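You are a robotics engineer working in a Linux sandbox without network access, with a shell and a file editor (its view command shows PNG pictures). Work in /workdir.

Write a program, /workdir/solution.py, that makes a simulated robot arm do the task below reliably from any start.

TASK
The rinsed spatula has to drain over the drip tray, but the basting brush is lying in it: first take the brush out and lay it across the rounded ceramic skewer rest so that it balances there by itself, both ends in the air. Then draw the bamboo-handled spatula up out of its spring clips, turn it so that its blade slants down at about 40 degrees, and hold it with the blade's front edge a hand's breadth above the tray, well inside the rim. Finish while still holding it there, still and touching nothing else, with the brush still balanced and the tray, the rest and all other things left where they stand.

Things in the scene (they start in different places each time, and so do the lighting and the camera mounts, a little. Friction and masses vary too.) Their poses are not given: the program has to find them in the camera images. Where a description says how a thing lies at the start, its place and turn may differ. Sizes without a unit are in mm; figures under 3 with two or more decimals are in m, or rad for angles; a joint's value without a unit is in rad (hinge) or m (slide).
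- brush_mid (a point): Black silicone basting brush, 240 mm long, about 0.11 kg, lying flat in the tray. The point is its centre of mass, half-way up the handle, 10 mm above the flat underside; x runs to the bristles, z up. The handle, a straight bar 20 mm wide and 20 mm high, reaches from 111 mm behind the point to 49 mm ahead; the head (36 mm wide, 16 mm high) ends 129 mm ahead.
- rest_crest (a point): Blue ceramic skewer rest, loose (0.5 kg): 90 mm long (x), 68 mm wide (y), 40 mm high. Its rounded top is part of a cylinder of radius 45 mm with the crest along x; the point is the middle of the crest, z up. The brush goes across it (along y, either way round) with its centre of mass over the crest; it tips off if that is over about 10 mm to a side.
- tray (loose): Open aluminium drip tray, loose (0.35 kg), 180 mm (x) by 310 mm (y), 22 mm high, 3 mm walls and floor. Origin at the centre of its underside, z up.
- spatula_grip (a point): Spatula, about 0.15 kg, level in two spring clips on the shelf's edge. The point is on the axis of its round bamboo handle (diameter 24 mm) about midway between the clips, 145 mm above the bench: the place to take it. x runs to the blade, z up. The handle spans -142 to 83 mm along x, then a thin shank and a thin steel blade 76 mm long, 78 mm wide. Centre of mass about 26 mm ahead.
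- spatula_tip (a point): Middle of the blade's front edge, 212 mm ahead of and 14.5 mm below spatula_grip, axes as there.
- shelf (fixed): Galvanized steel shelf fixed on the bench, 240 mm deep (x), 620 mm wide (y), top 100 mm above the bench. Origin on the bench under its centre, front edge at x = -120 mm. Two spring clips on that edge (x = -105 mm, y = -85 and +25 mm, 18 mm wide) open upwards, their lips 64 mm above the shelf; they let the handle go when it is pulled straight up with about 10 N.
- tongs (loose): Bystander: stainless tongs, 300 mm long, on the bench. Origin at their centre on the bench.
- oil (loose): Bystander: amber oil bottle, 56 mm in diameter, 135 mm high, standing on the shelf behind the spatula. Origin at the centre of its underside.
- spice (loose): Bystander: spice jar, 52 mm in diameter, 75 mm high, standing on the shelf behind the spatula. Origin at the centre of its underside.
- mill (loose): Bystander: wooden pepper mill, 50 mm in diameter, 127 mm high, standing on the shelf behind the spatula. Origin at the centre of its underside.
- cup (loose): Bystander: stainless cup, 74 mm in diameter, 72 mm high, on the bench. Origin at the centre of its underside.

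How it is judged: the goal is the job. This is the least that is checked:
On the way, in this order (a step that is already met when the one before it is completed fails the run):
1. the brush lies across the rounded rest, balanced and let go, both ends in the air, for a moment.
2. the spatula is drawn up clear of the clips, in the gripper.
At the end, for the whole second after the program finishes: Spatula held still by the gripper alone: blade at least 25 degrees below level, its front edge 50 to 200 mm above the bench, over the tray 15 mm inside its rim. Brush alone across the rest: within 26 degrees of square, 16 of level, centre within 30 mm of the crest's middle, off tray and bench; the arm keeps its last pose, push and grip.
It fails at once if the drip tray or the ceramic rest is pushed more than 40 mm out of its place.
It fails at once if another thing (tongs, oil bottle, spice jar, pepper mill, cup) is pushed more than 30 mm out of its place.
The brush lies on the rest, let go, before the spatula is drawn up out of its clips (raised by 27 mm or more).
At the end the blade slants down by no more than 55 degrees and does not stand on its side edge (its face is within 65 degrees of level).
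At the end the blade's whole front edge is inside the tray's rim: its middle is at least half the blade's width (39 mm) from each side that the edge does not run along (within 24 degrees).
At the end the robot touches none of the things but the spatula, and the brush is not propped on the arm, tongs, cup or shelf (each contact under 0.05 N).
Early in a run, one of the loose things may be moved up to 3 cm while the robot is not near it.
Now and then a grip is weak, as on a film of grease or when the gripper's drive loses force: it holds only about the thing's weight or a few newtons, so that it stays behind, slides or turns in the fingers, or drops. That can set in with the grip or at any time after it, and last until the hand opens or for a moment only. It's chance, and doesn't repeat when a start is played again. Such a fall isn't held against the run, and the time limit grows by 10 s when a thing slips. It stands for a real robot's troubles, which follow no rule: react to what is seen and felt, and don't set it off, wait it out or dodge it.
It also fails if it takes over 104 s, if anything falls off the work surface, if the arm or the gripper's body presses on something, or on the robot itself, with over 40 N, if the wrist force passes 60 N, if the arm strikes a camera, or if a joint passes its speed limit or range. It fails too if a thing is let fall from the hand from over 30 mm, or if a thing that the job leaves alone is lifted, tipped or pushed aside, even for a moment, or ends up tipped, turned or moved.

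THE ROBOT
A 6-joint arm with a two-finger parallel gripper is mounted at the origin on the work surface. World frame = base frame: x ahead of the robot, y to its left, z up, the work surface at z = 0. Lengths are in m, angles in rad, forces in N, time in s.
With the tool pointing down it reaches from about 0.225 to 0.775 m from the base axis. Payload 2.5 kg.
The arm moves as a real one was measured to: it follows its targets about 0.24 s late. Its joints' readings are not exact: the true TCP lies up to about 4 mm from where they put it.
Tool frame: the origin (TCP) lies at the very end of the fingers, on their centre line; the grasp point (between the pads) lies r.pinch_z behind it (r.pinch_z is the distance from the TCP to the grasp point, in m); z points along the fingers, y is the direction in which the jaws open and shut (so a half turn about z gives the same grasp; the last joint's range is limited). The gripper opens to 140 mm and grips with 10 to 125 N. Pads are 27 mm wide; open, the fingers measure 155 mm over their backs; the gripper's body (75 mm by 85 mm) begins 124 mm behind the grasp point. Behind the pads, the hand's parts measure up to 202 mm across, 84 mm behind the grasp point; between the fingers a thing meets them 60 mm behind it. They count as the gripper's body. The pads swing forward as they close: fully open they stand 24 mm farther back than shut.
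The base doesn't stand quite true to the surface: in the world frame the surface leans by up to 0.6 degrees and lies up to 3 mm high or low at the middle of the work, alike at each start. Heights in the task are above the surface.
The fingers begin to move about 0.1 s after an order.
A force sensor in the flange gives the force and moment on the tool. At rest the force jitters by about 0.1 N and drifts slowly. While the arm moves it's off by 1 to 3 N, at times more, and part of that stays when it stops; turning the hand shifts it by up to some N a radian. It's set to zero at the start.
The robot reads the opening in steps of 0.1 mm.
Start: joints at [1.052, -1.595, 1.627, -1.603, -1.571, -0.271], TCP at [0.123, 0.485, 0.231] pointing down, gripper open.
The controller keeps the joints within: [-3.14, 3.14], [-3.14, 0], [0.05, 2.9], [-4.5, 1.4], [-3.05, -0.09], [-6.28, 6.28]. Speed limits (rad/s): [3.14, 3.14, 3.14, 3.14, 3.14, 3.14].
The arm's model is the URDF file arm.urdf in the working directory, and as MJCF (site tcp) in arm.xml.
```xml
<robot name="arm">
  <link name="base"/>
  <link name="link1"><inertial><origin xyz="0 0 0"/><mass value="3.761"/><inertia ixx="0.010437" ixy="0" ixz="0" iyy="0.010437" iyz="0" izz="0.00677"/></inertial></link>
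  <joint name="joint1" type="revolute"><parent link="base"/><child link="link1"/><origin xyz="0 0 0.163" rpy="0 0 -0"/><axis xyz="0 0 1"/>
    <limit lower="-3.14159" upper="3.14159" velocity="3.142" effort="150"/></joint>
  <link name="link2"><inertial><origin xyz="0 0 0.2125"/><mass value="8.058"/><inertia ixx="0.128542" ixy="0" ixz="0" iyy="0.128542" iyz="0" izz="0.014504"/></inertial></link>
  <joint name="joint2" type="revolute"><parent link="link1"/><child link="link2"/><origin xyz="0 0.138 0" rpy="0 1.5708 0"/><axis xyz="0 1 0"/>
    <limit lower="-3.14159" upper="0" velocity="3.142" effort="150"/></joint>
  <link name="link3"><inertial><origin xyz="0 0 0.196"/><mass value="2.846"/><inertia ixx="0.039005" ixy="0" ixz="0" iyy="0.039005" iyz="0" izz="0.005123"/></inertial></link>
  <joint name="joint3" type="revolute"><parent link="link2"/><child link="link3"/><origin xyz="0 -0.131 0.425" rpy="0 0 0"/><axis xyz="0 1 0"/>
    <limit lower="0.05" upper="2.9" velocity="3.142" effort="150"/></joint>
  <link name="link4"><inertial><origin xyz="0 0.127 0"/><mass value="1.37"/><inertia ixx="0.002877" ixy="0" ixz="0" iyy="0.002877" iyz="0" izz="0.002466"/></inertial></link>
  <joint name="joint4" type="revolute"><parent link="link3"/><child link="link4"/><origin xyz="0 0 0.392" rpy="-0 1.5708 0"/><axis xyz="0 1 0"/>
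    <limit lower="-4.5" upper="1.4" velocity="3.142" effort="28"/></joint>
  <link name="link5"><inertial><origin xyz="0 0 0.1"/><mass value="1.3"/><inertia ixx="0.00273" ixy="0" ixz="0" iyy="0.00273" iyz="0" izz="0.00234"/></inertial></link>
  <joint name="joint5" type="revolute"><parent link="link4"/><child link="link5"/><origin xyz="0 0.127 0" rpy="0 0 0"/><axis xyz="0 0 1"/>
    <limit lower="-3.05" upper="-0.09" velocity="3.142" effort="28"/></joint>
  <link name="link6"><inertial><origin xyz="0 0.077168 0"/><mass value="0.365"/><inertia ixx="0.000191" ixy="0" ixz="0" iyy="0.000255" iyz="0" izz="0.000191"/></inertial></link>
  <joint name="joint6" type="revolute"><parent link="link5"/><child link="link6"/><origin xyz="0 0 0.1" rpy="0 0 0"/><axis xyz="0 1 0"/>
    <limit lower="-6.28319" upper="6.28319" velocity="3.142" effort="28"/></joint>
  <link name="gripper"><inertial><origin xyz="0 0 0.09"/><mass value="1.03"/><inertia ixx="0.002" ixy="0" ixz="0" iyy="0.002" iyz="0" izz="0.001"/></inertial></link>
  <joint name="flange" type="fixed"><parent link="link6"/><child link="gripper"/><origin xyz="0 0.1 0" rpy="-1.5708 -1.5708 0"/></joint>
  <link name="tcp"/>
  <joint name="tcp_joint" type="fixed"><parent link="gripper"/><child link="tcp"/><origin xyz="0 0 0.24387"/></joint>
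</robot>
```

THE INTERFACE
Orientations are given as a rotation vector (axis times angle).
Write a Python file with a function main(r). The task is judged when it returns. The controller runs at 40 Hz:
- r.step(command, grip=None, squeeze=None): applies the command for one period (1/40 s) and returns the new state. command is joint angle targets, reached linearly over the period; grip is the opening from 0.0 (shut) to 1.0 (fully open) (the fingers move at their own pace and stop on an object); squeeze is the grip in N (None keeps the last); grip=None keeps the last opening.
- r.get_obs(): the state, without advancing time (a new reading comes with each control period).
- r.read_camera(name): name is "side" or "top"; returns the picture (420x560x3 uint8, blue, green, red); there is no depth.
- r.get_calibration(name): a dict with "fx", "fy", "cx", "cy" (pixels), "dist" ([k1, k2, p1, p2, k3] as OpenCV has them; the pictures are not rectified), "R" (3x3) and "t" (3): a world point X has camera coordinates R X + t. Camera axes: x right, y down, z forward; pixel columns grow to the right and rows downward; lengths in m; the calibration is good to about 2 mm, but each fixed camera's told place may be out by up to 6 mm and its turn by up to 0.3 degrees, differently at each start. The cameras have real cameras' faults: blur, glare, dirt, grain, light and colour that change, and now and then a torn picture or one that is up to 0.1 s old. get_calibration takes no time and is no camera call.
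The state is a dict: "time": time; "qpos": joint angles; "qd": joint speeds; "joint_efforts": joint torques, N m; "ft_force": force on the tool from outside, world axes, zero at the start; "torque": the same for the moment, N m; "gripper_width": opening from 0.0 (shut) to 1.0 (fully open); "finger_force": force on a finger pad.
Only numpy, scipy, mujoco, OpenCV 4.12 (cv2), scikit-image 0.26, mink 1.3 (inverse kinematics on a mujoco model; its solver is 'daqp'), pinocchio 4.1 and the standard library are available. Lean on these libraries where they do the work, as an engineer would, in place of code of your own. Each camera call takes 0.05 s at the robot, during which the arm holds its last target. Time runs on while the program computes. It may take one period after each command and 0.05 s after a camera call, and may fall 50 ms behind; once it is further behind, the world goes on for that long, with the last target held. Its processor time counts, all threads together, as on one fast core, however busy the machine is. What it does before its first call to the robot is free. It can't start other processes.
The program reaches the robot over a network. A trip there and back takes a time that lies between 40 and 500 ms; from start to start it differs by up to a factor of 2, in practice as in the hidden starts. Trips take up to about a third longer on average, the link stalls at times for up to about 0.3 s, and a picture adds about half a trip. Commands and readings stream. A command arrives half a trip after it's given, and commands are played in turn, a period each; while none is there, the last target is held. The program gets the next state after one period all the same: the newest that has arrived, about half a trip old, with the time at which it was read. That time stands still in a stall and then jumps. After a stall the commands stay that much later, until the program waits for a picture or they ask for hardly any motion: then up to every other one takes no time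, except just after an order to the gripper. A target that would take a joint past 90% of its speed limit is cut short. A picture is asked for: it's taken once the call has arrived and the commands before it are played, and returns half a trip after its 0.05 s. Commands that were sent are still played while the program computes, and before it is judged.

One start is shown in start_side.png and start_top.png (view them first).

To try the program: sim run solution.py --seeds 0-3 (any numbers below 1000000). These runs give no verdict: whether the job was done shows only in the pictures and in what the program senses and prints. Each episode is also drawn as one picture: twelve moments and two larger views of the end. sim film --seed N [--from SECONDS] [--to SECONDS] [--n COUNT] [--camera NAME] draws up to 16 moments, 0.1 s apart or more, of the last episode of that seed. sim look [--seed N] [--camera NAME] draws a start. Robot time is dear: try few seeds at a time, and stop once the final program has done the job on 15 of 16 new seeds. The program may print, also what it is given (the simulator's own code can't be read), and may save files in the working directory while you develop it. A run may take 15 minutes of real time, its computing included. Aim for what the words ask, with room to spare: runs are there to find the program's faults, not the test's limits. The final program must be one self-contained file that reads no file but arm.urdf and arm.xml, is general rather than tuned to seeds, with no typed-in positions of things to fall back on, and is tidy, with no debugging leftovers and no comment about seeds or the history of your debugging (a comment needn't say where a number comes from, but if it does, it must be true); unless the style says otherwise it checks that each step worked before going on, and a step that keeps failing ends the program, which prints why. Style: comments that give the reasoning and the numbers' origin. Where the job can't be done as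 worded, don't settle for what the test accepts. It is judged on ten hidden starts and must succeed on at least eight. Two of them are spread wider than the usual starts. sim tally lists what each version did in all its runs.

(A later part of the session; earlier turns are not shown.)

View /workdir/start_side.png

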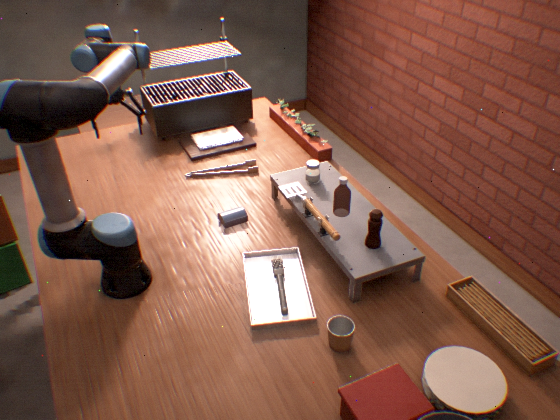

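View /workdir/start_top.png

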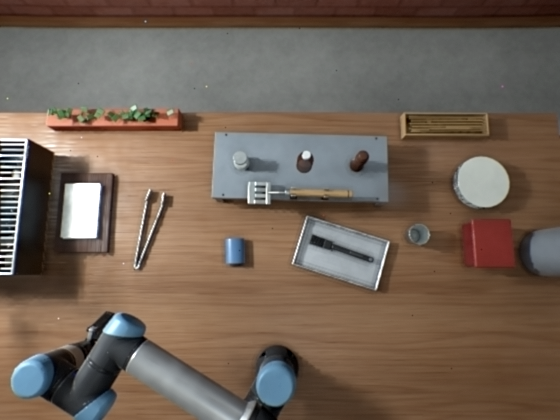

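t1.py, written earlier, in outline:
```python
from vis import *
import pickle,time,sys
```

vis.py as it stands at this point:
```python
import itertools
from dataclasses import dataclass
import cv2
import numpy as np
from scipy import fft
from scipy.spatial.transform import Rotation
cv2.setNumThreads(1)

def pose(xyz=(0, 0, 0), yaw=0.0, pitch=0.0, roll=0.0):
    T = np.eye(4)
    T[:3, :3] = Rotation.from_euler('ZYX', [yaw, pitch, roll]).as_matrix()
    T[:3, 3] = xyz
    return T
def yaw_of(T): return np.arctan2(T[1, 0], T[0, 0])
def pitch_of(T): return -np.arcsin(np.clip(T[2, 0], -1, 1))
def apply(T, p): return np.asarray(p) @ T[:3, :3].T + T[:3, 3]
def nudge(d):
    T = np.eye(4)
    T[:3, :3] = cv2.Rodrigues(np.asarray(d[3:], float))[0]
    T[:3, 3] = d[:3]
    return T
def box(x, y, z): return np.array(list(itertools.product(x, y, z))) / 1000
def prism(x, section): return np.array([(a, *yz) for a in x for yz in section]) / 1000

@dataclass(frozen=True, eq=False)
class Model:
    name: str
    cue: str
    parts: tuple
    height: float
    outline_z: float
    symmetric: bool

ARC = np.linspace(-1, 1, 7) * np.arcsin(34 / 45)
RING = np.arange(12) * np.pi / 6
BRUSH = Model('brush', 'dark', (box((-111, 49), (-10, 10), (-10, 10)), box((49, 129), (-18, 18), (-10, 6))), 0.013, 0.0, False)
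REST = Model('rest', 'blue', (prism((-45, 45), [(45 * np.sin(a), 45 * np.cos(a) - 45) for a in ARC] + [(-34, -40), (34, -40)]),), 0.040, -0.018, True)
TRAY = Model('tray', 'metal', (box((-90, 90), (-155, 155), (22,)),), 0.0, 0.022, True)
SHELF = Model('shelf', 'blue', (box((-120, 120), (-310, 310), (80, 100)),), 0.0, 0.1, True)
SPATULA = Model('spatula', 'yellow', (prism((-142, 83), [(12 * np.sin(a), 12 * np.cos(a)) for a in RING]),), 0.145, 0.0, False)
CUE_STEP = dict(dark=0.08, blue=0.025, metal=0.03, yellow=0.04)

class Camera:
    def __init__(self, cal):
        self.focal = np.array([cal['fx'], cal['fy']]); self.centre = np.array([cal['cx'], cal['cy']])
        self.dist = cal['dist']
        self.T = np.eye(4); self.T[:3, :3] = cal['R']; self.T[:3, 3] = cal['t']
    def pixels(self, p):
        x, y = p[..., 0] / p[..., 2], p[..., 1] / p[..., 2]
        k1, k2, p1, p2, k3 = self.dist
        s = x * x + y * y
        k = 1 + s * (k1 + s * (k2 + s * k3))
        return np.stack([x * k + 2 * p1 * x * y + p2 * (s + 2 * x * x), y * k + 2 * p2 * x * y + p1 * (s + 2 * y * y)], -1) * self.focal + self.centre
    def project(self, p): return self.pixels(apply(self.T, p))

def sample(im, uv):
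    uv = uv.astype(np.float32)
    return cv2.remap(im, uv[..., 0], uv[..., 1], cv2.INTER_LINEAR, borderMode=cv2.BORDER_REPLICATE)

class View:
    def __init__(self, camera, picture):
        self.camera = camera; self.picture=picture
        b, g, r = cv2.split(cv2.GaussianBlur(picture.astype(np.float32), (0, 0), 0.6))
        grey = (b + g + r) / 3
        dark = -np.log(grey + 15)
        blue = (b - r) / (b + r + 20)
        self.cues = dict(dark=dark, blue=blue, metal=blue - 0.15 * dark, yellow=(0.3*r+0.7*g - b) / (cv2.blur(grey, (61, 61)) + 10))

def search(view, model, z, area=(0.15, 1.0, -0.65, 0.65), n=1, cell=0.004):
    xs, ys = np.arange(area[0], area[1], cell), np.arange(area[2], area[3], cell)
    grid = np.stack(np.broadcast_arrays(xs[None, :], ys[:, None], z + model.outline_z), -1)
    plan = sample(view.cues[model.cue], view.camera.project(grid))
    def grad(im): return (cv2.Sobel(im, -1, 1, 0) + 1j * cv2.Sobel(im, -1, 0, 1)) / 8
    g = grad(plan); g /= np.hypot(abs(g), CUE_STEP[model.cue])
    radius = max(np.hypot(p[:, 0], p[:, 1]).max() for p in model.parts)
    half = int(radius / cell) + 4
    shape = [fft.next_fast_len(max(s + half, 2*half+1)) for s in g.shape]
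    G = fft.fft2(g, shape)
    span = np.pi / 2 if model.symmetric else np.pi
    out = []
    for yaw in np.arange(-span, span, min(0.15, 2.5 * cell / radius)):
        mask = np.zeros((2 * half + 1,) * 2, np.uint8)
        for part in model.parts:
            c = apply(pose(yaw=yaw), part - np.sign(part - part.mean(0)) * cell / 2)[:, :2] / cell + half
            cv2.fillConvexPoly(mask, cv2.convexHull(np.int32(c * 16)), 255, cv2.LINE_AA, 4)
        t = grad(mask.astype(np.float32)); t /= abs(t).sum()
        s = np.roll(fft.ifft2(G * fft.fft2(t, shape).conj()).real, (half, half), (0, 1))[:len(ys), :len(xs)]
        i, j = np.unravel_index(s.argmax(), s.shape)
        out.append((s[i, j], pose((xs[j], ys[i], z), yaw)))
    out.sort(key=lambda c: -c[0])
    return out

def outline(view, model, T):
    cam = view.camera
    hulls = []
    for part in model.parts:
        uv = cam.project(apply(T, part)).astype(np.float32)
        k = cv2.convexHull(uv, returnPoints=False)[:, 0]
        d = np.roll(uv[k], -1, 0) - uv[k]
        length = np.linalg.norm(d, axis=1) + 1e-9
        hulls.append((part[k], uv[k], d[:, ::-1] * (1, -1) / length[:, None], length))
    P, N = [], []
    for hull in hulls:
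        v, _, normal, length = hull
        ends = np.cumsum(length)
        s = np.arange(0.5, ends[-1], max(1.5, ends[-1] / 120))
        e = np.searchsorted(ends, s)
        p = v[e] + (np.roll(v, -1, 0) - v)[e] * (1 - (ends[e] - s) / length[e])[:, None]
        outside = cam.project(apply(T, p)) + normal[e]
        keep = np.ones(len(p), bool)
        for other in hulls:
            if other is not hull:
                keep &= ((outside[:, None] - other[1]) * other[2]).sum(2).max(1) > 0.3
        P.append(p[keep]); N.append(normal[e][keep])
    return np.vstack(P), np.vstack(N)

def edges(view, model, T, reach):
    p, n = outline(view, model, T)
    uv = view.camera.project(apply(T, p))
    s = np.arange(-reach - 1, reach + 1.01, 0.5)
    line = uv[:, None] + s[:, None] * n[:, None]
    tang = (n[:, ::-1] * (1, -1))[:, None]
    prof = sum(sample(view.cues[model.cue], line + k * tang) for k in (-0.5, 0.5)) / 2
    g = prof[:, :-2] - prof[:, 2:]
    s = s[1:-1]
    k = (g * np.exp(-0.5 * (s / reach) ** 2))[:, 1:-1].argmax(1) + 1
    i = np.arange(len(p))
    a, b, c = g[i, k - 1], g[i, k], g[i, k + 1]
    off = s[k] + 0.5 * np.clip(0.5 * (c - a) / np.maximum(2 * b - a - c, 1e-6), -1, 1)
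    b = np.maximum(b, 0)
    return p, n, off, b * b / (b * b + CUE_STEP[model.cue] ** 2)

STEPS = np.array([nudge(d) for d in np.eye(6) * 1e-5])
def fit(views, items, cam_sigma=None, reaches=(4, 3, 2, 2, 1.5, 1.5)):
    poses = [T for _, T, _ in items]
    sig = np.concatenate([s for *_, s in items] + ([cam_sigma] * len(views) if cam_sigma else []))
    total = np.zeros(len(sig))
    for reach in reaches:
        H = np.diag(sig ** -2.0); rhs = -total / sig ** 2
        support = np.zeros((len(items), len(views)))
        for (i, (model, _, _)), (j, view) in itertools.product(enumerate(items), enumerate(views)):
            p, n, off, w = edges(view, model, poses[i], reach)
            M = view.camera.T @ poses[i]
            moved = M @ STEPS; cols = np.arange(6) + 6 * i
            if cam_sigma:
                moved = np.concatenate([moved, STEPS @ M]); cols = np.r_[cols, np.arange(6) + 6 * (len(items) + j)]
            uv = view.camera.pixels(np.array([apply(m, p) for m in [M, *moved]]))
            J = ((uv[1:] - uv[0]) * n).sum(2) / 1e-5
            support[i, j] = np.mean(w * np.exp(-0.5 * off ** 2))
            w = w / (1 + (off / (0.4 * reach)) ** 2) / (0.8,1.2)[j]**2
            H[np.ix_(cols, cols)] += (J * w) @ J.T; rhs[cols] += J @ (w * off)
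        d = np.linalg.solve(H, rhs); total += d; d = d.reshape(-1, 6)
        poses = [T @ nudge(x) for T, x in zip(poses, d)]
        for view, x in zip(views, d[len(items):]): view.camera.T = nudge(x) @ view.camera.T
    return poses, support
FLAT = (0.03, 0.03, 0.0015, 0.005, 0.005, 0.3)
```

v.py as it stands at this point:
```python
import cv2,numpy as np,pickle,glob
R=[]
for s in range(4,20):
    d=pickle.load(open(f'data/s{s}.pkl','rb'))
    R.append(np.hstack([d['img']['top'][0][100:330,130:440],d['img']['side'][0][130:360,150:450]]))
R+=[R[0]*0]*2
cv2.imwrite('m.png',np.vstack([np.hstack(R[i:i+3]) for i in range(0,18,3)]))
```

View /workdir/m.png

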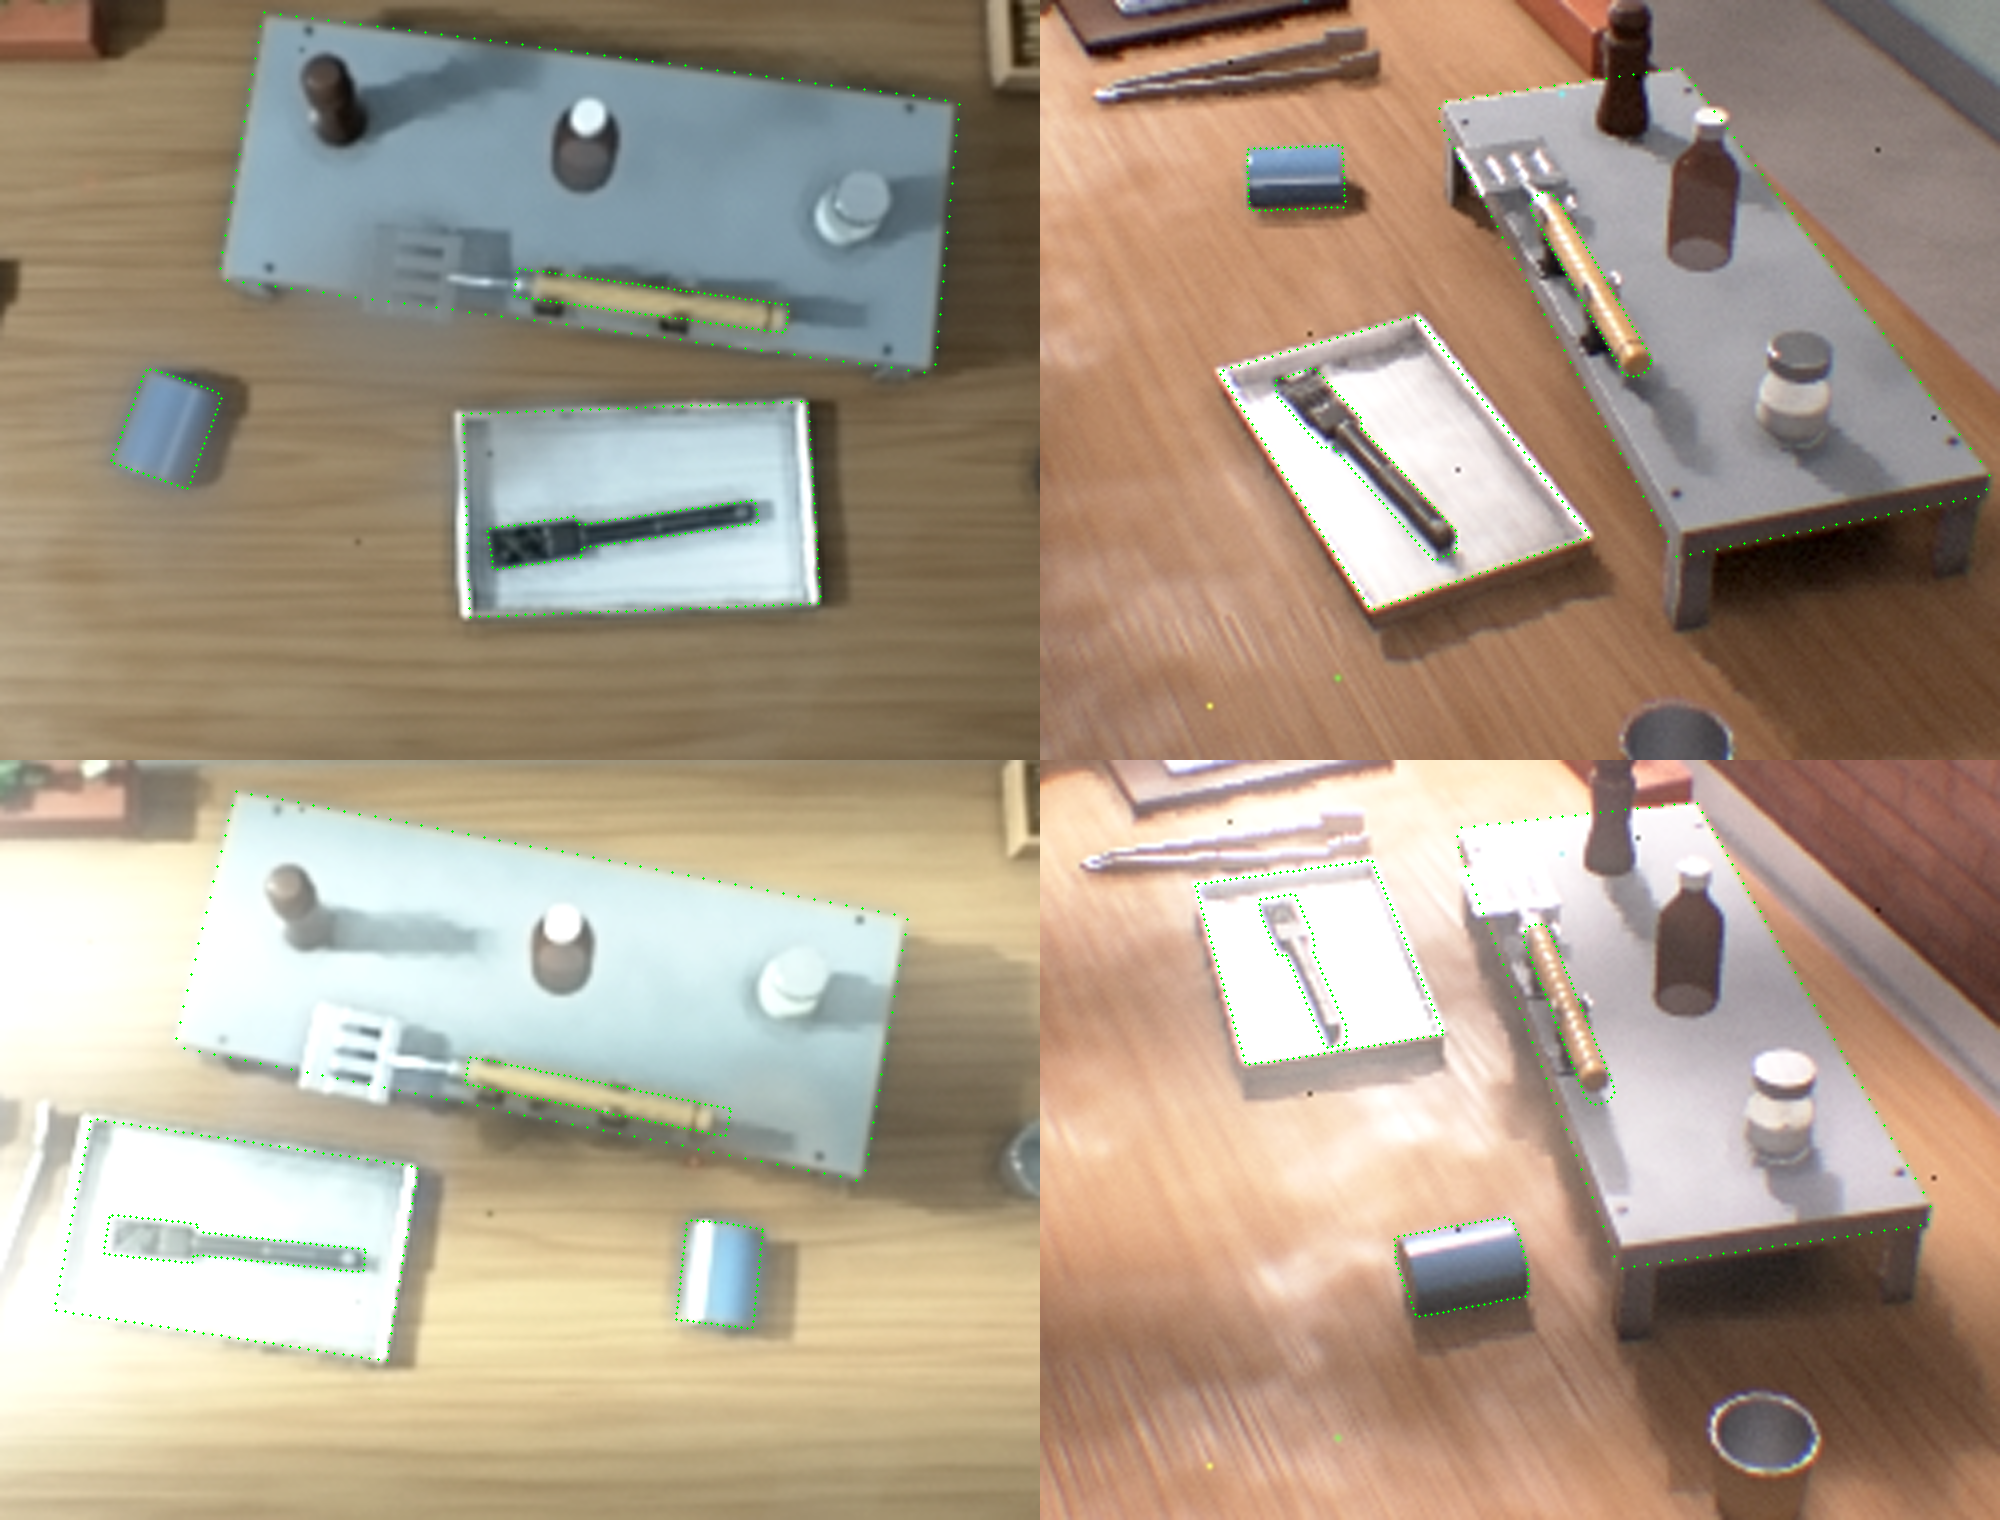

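```bash
cd /workdir; python3 - <<'E'
import re
s=open('vis.py').read()
s=s.replace("box((-111, 49), (-10, 10), (-10, 10))","prism((-111, 49), [(10.5 * np.sin(a), 10.5 * np.cos(a)) for a in RING+np.pi/12])").replace("prism((-142, 83)","prism((-142, 70)")
s=s.replace("metal=blue - 0.15 * dark","metal=blue - 0.5 * dark").replace("metal=0.03","metal=0.05")
open('vis.py','w').write(s)
E
cat > t2.py <<'E'
from t1 import *
ms=[SHELF,TRAY,REST,BRUSH,SPATULA]
ext={TRAY:(-110,110,-175,175),REST:(-60,60,-50,50),BRUSH:(-130,150,-35,35),SPATULA:(-160,230,-50,50)}
acc={m:0 for m in ext};D=[];Z=[];S=[];CC=[];SP=[]
for s in range(20):
    d=pickle.load(open(f'data/s{s}.pkl','rb'))
    V=[View(Camera(d['cal'][c]),d['img'][c][0]) for c in('top','side')]
    T0=[v.camera.T.copy() for v in V]
    C=[search(V[0],m,m.height,cell=0.008 if m is SHELF else 0.004) for m in ms]
    C[4]=[c for c in C[4] if yaw_of(c[1])>0]
    P1,s1=fit(V[:1],[(m,c[0][1],FLAT) for m,c in zip(ms,C)])
    SP.append(f(np.linalg.inv(P1[0])@P1[4]))
    for m,T in zip(ms,P1):
        if m in ext:
            e=ext[m]; g=np.stack(np.broadcast_arrays(np.arange(e[0],e[1],.25)[None]/1e3,np.arange(e[2],e[3],.25)[:,None]/1e3,m.outline_z),-1)
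            acc[m]=acc[m]+sample(V[0].picture.astype('f4'),V[0].camera.project(apply(T,g)))/20
    P,su=fit(V,[(m,T,(.03,.03,.004,.01,.01,.3)) for m,T in zip(ms,P1)],(0.0035,)*3+(0.003,)*3,(7,5,4,3,2,2,1.5,1.5))
    D.append([f(a)-f(b) for a,b in zip(P,P1)]);Z.append([(a[2,3]-m.height)*1e3 for a,m in zip(P,ms)]);S.append(su)
print(np.mean(D,0),np.std(D,0),np.mean(Z,0),np.std(Z,0),np.mean(S,0),np.min(S,0),np.array(SP),sep='\n')
print((np.array(D)[:,3]-np.array(D)[:,2]).T)
out=np.zeros((1400,2460,3),'u1')
for m,(y,x) in zip(ext,[(0,1570),(0,0),(420,0),(720,0)]):
    e=ext[m];im=acc[m].astype('u1')
    for p in m.parts:
        a=(p.min(0)[:2]*1e3-(e[0],e[2]))*4;b=(p.max(0)[:2]*1e3-(e[0],e[2]))*4
        cv2.rectangle(im,tuple(np.int32(a)),tuple(np.int32(b)),(0,255,0),1)
    out[y:y+im.shape[0],x:x+im.shape[1]]=im
cv2.imwrite('m.png',cv2.resize(out,None,fx=.75,fy=.75,interpolation=cv2.INTER_AREA))
E
python3 t2.py
```

View /workdir/m.png

```text
[[-5.56 -1.39  2.28  0.03]
 [-3.75 -3.49  5.92 -0.03]
 [-2.52 -2.25  2.17 -0.39]
 [-2.75  1.25  1.5   0.01]
 [-3.96 -0.94  1.16 -0.06]]
[[2.35 3.45 3.37 0.27]
 [3.05 5.72 2.57 0.76]
 [3.47 4.24 2.88 0.69]
 [2.22 6.13 2.27 0.11]
 [2.4  3.06 1.76 0.1 ]]
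[5.04 7.03 2.34 1.26 1.04]
[3.18 2.59 2.88 2.26 1.79]
[[0.7  0.68]
 [0.63 0.74]
 [0.76 0.74]
 [0.77 0.64]
 [0.7  0.69]]
[[0.49 0.47]
 [0.43 0.55]
 [0.66 0.45]
 [0.57 0.33]
 [0.57 0.39]]
[[-103.4  -31.4  142.2   90.1]
 [-102.4  -33.5  142.6   90.2]
 [-102.9  -32.1  141.8   90. ]
 [-102.9  -27.7  142.    90.1]
 [-101.5  -32.3  142.7   89.9]
 [-103.4  -25.4  143.6   90.9]
 [-104.9  -25.7  141.9   89.8]
 [-104.5  -27.7  142.1   89.9]
 [-104.   -26.4  141.9   89.7]
 [-102.7  -31.5  142.4   90.1]
 [-103.6  -33.8  142.6   90.1]
 [-103.7  -24.7  143.5   89.8]
 [-101.4  -31.5  142.8   90.3]
 [-103.9  -25.2  142.6   90.4]
 [-102.2  -23.4  142.    89.9]
 [-101.6  -28.9  142.4   89.9]
 [-102.1  -28.5  142.4   90.2]
 [-103.4  -33.8  141.9   89.8]
 [-102.3  -27.7  142.6   90. ]
 [-103.3  -27.6  142.9   89.8]]
[[ 3.3 -4.5  1.8 -0.7  1.5 -2.   0.2  1.5 -0.4 -0.5  1.2 -0.1  1.1  0.4 -1.8 -1.8  0.  -0.9 -3.9  0.9]
 [ 5.3  3.2  4.   8.4  3.8  9.6 -4.1  6.2 11.7 10.8  5.8  1.4  2.1  4.7 -3.8 -3.1  2.7 -3.   7.6 -3.4]
 [-0.7 -2.  -7.6  4.6  2.3 -2.7 -1.  -1.5 -0.4  6.6 -0.6 -0.9 -2.7 -6.8  6.  -2.  -1.4 -1.6  0.8 -1.7]
 [ 0.6 -0.8  0.8 -0.1  1.6  2.   0.3  0.9  1.   0.8  0.6  0.5  0.3 -0.4 -0.6  0.1 -0.9  0.4  0.9  0.1]]
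```

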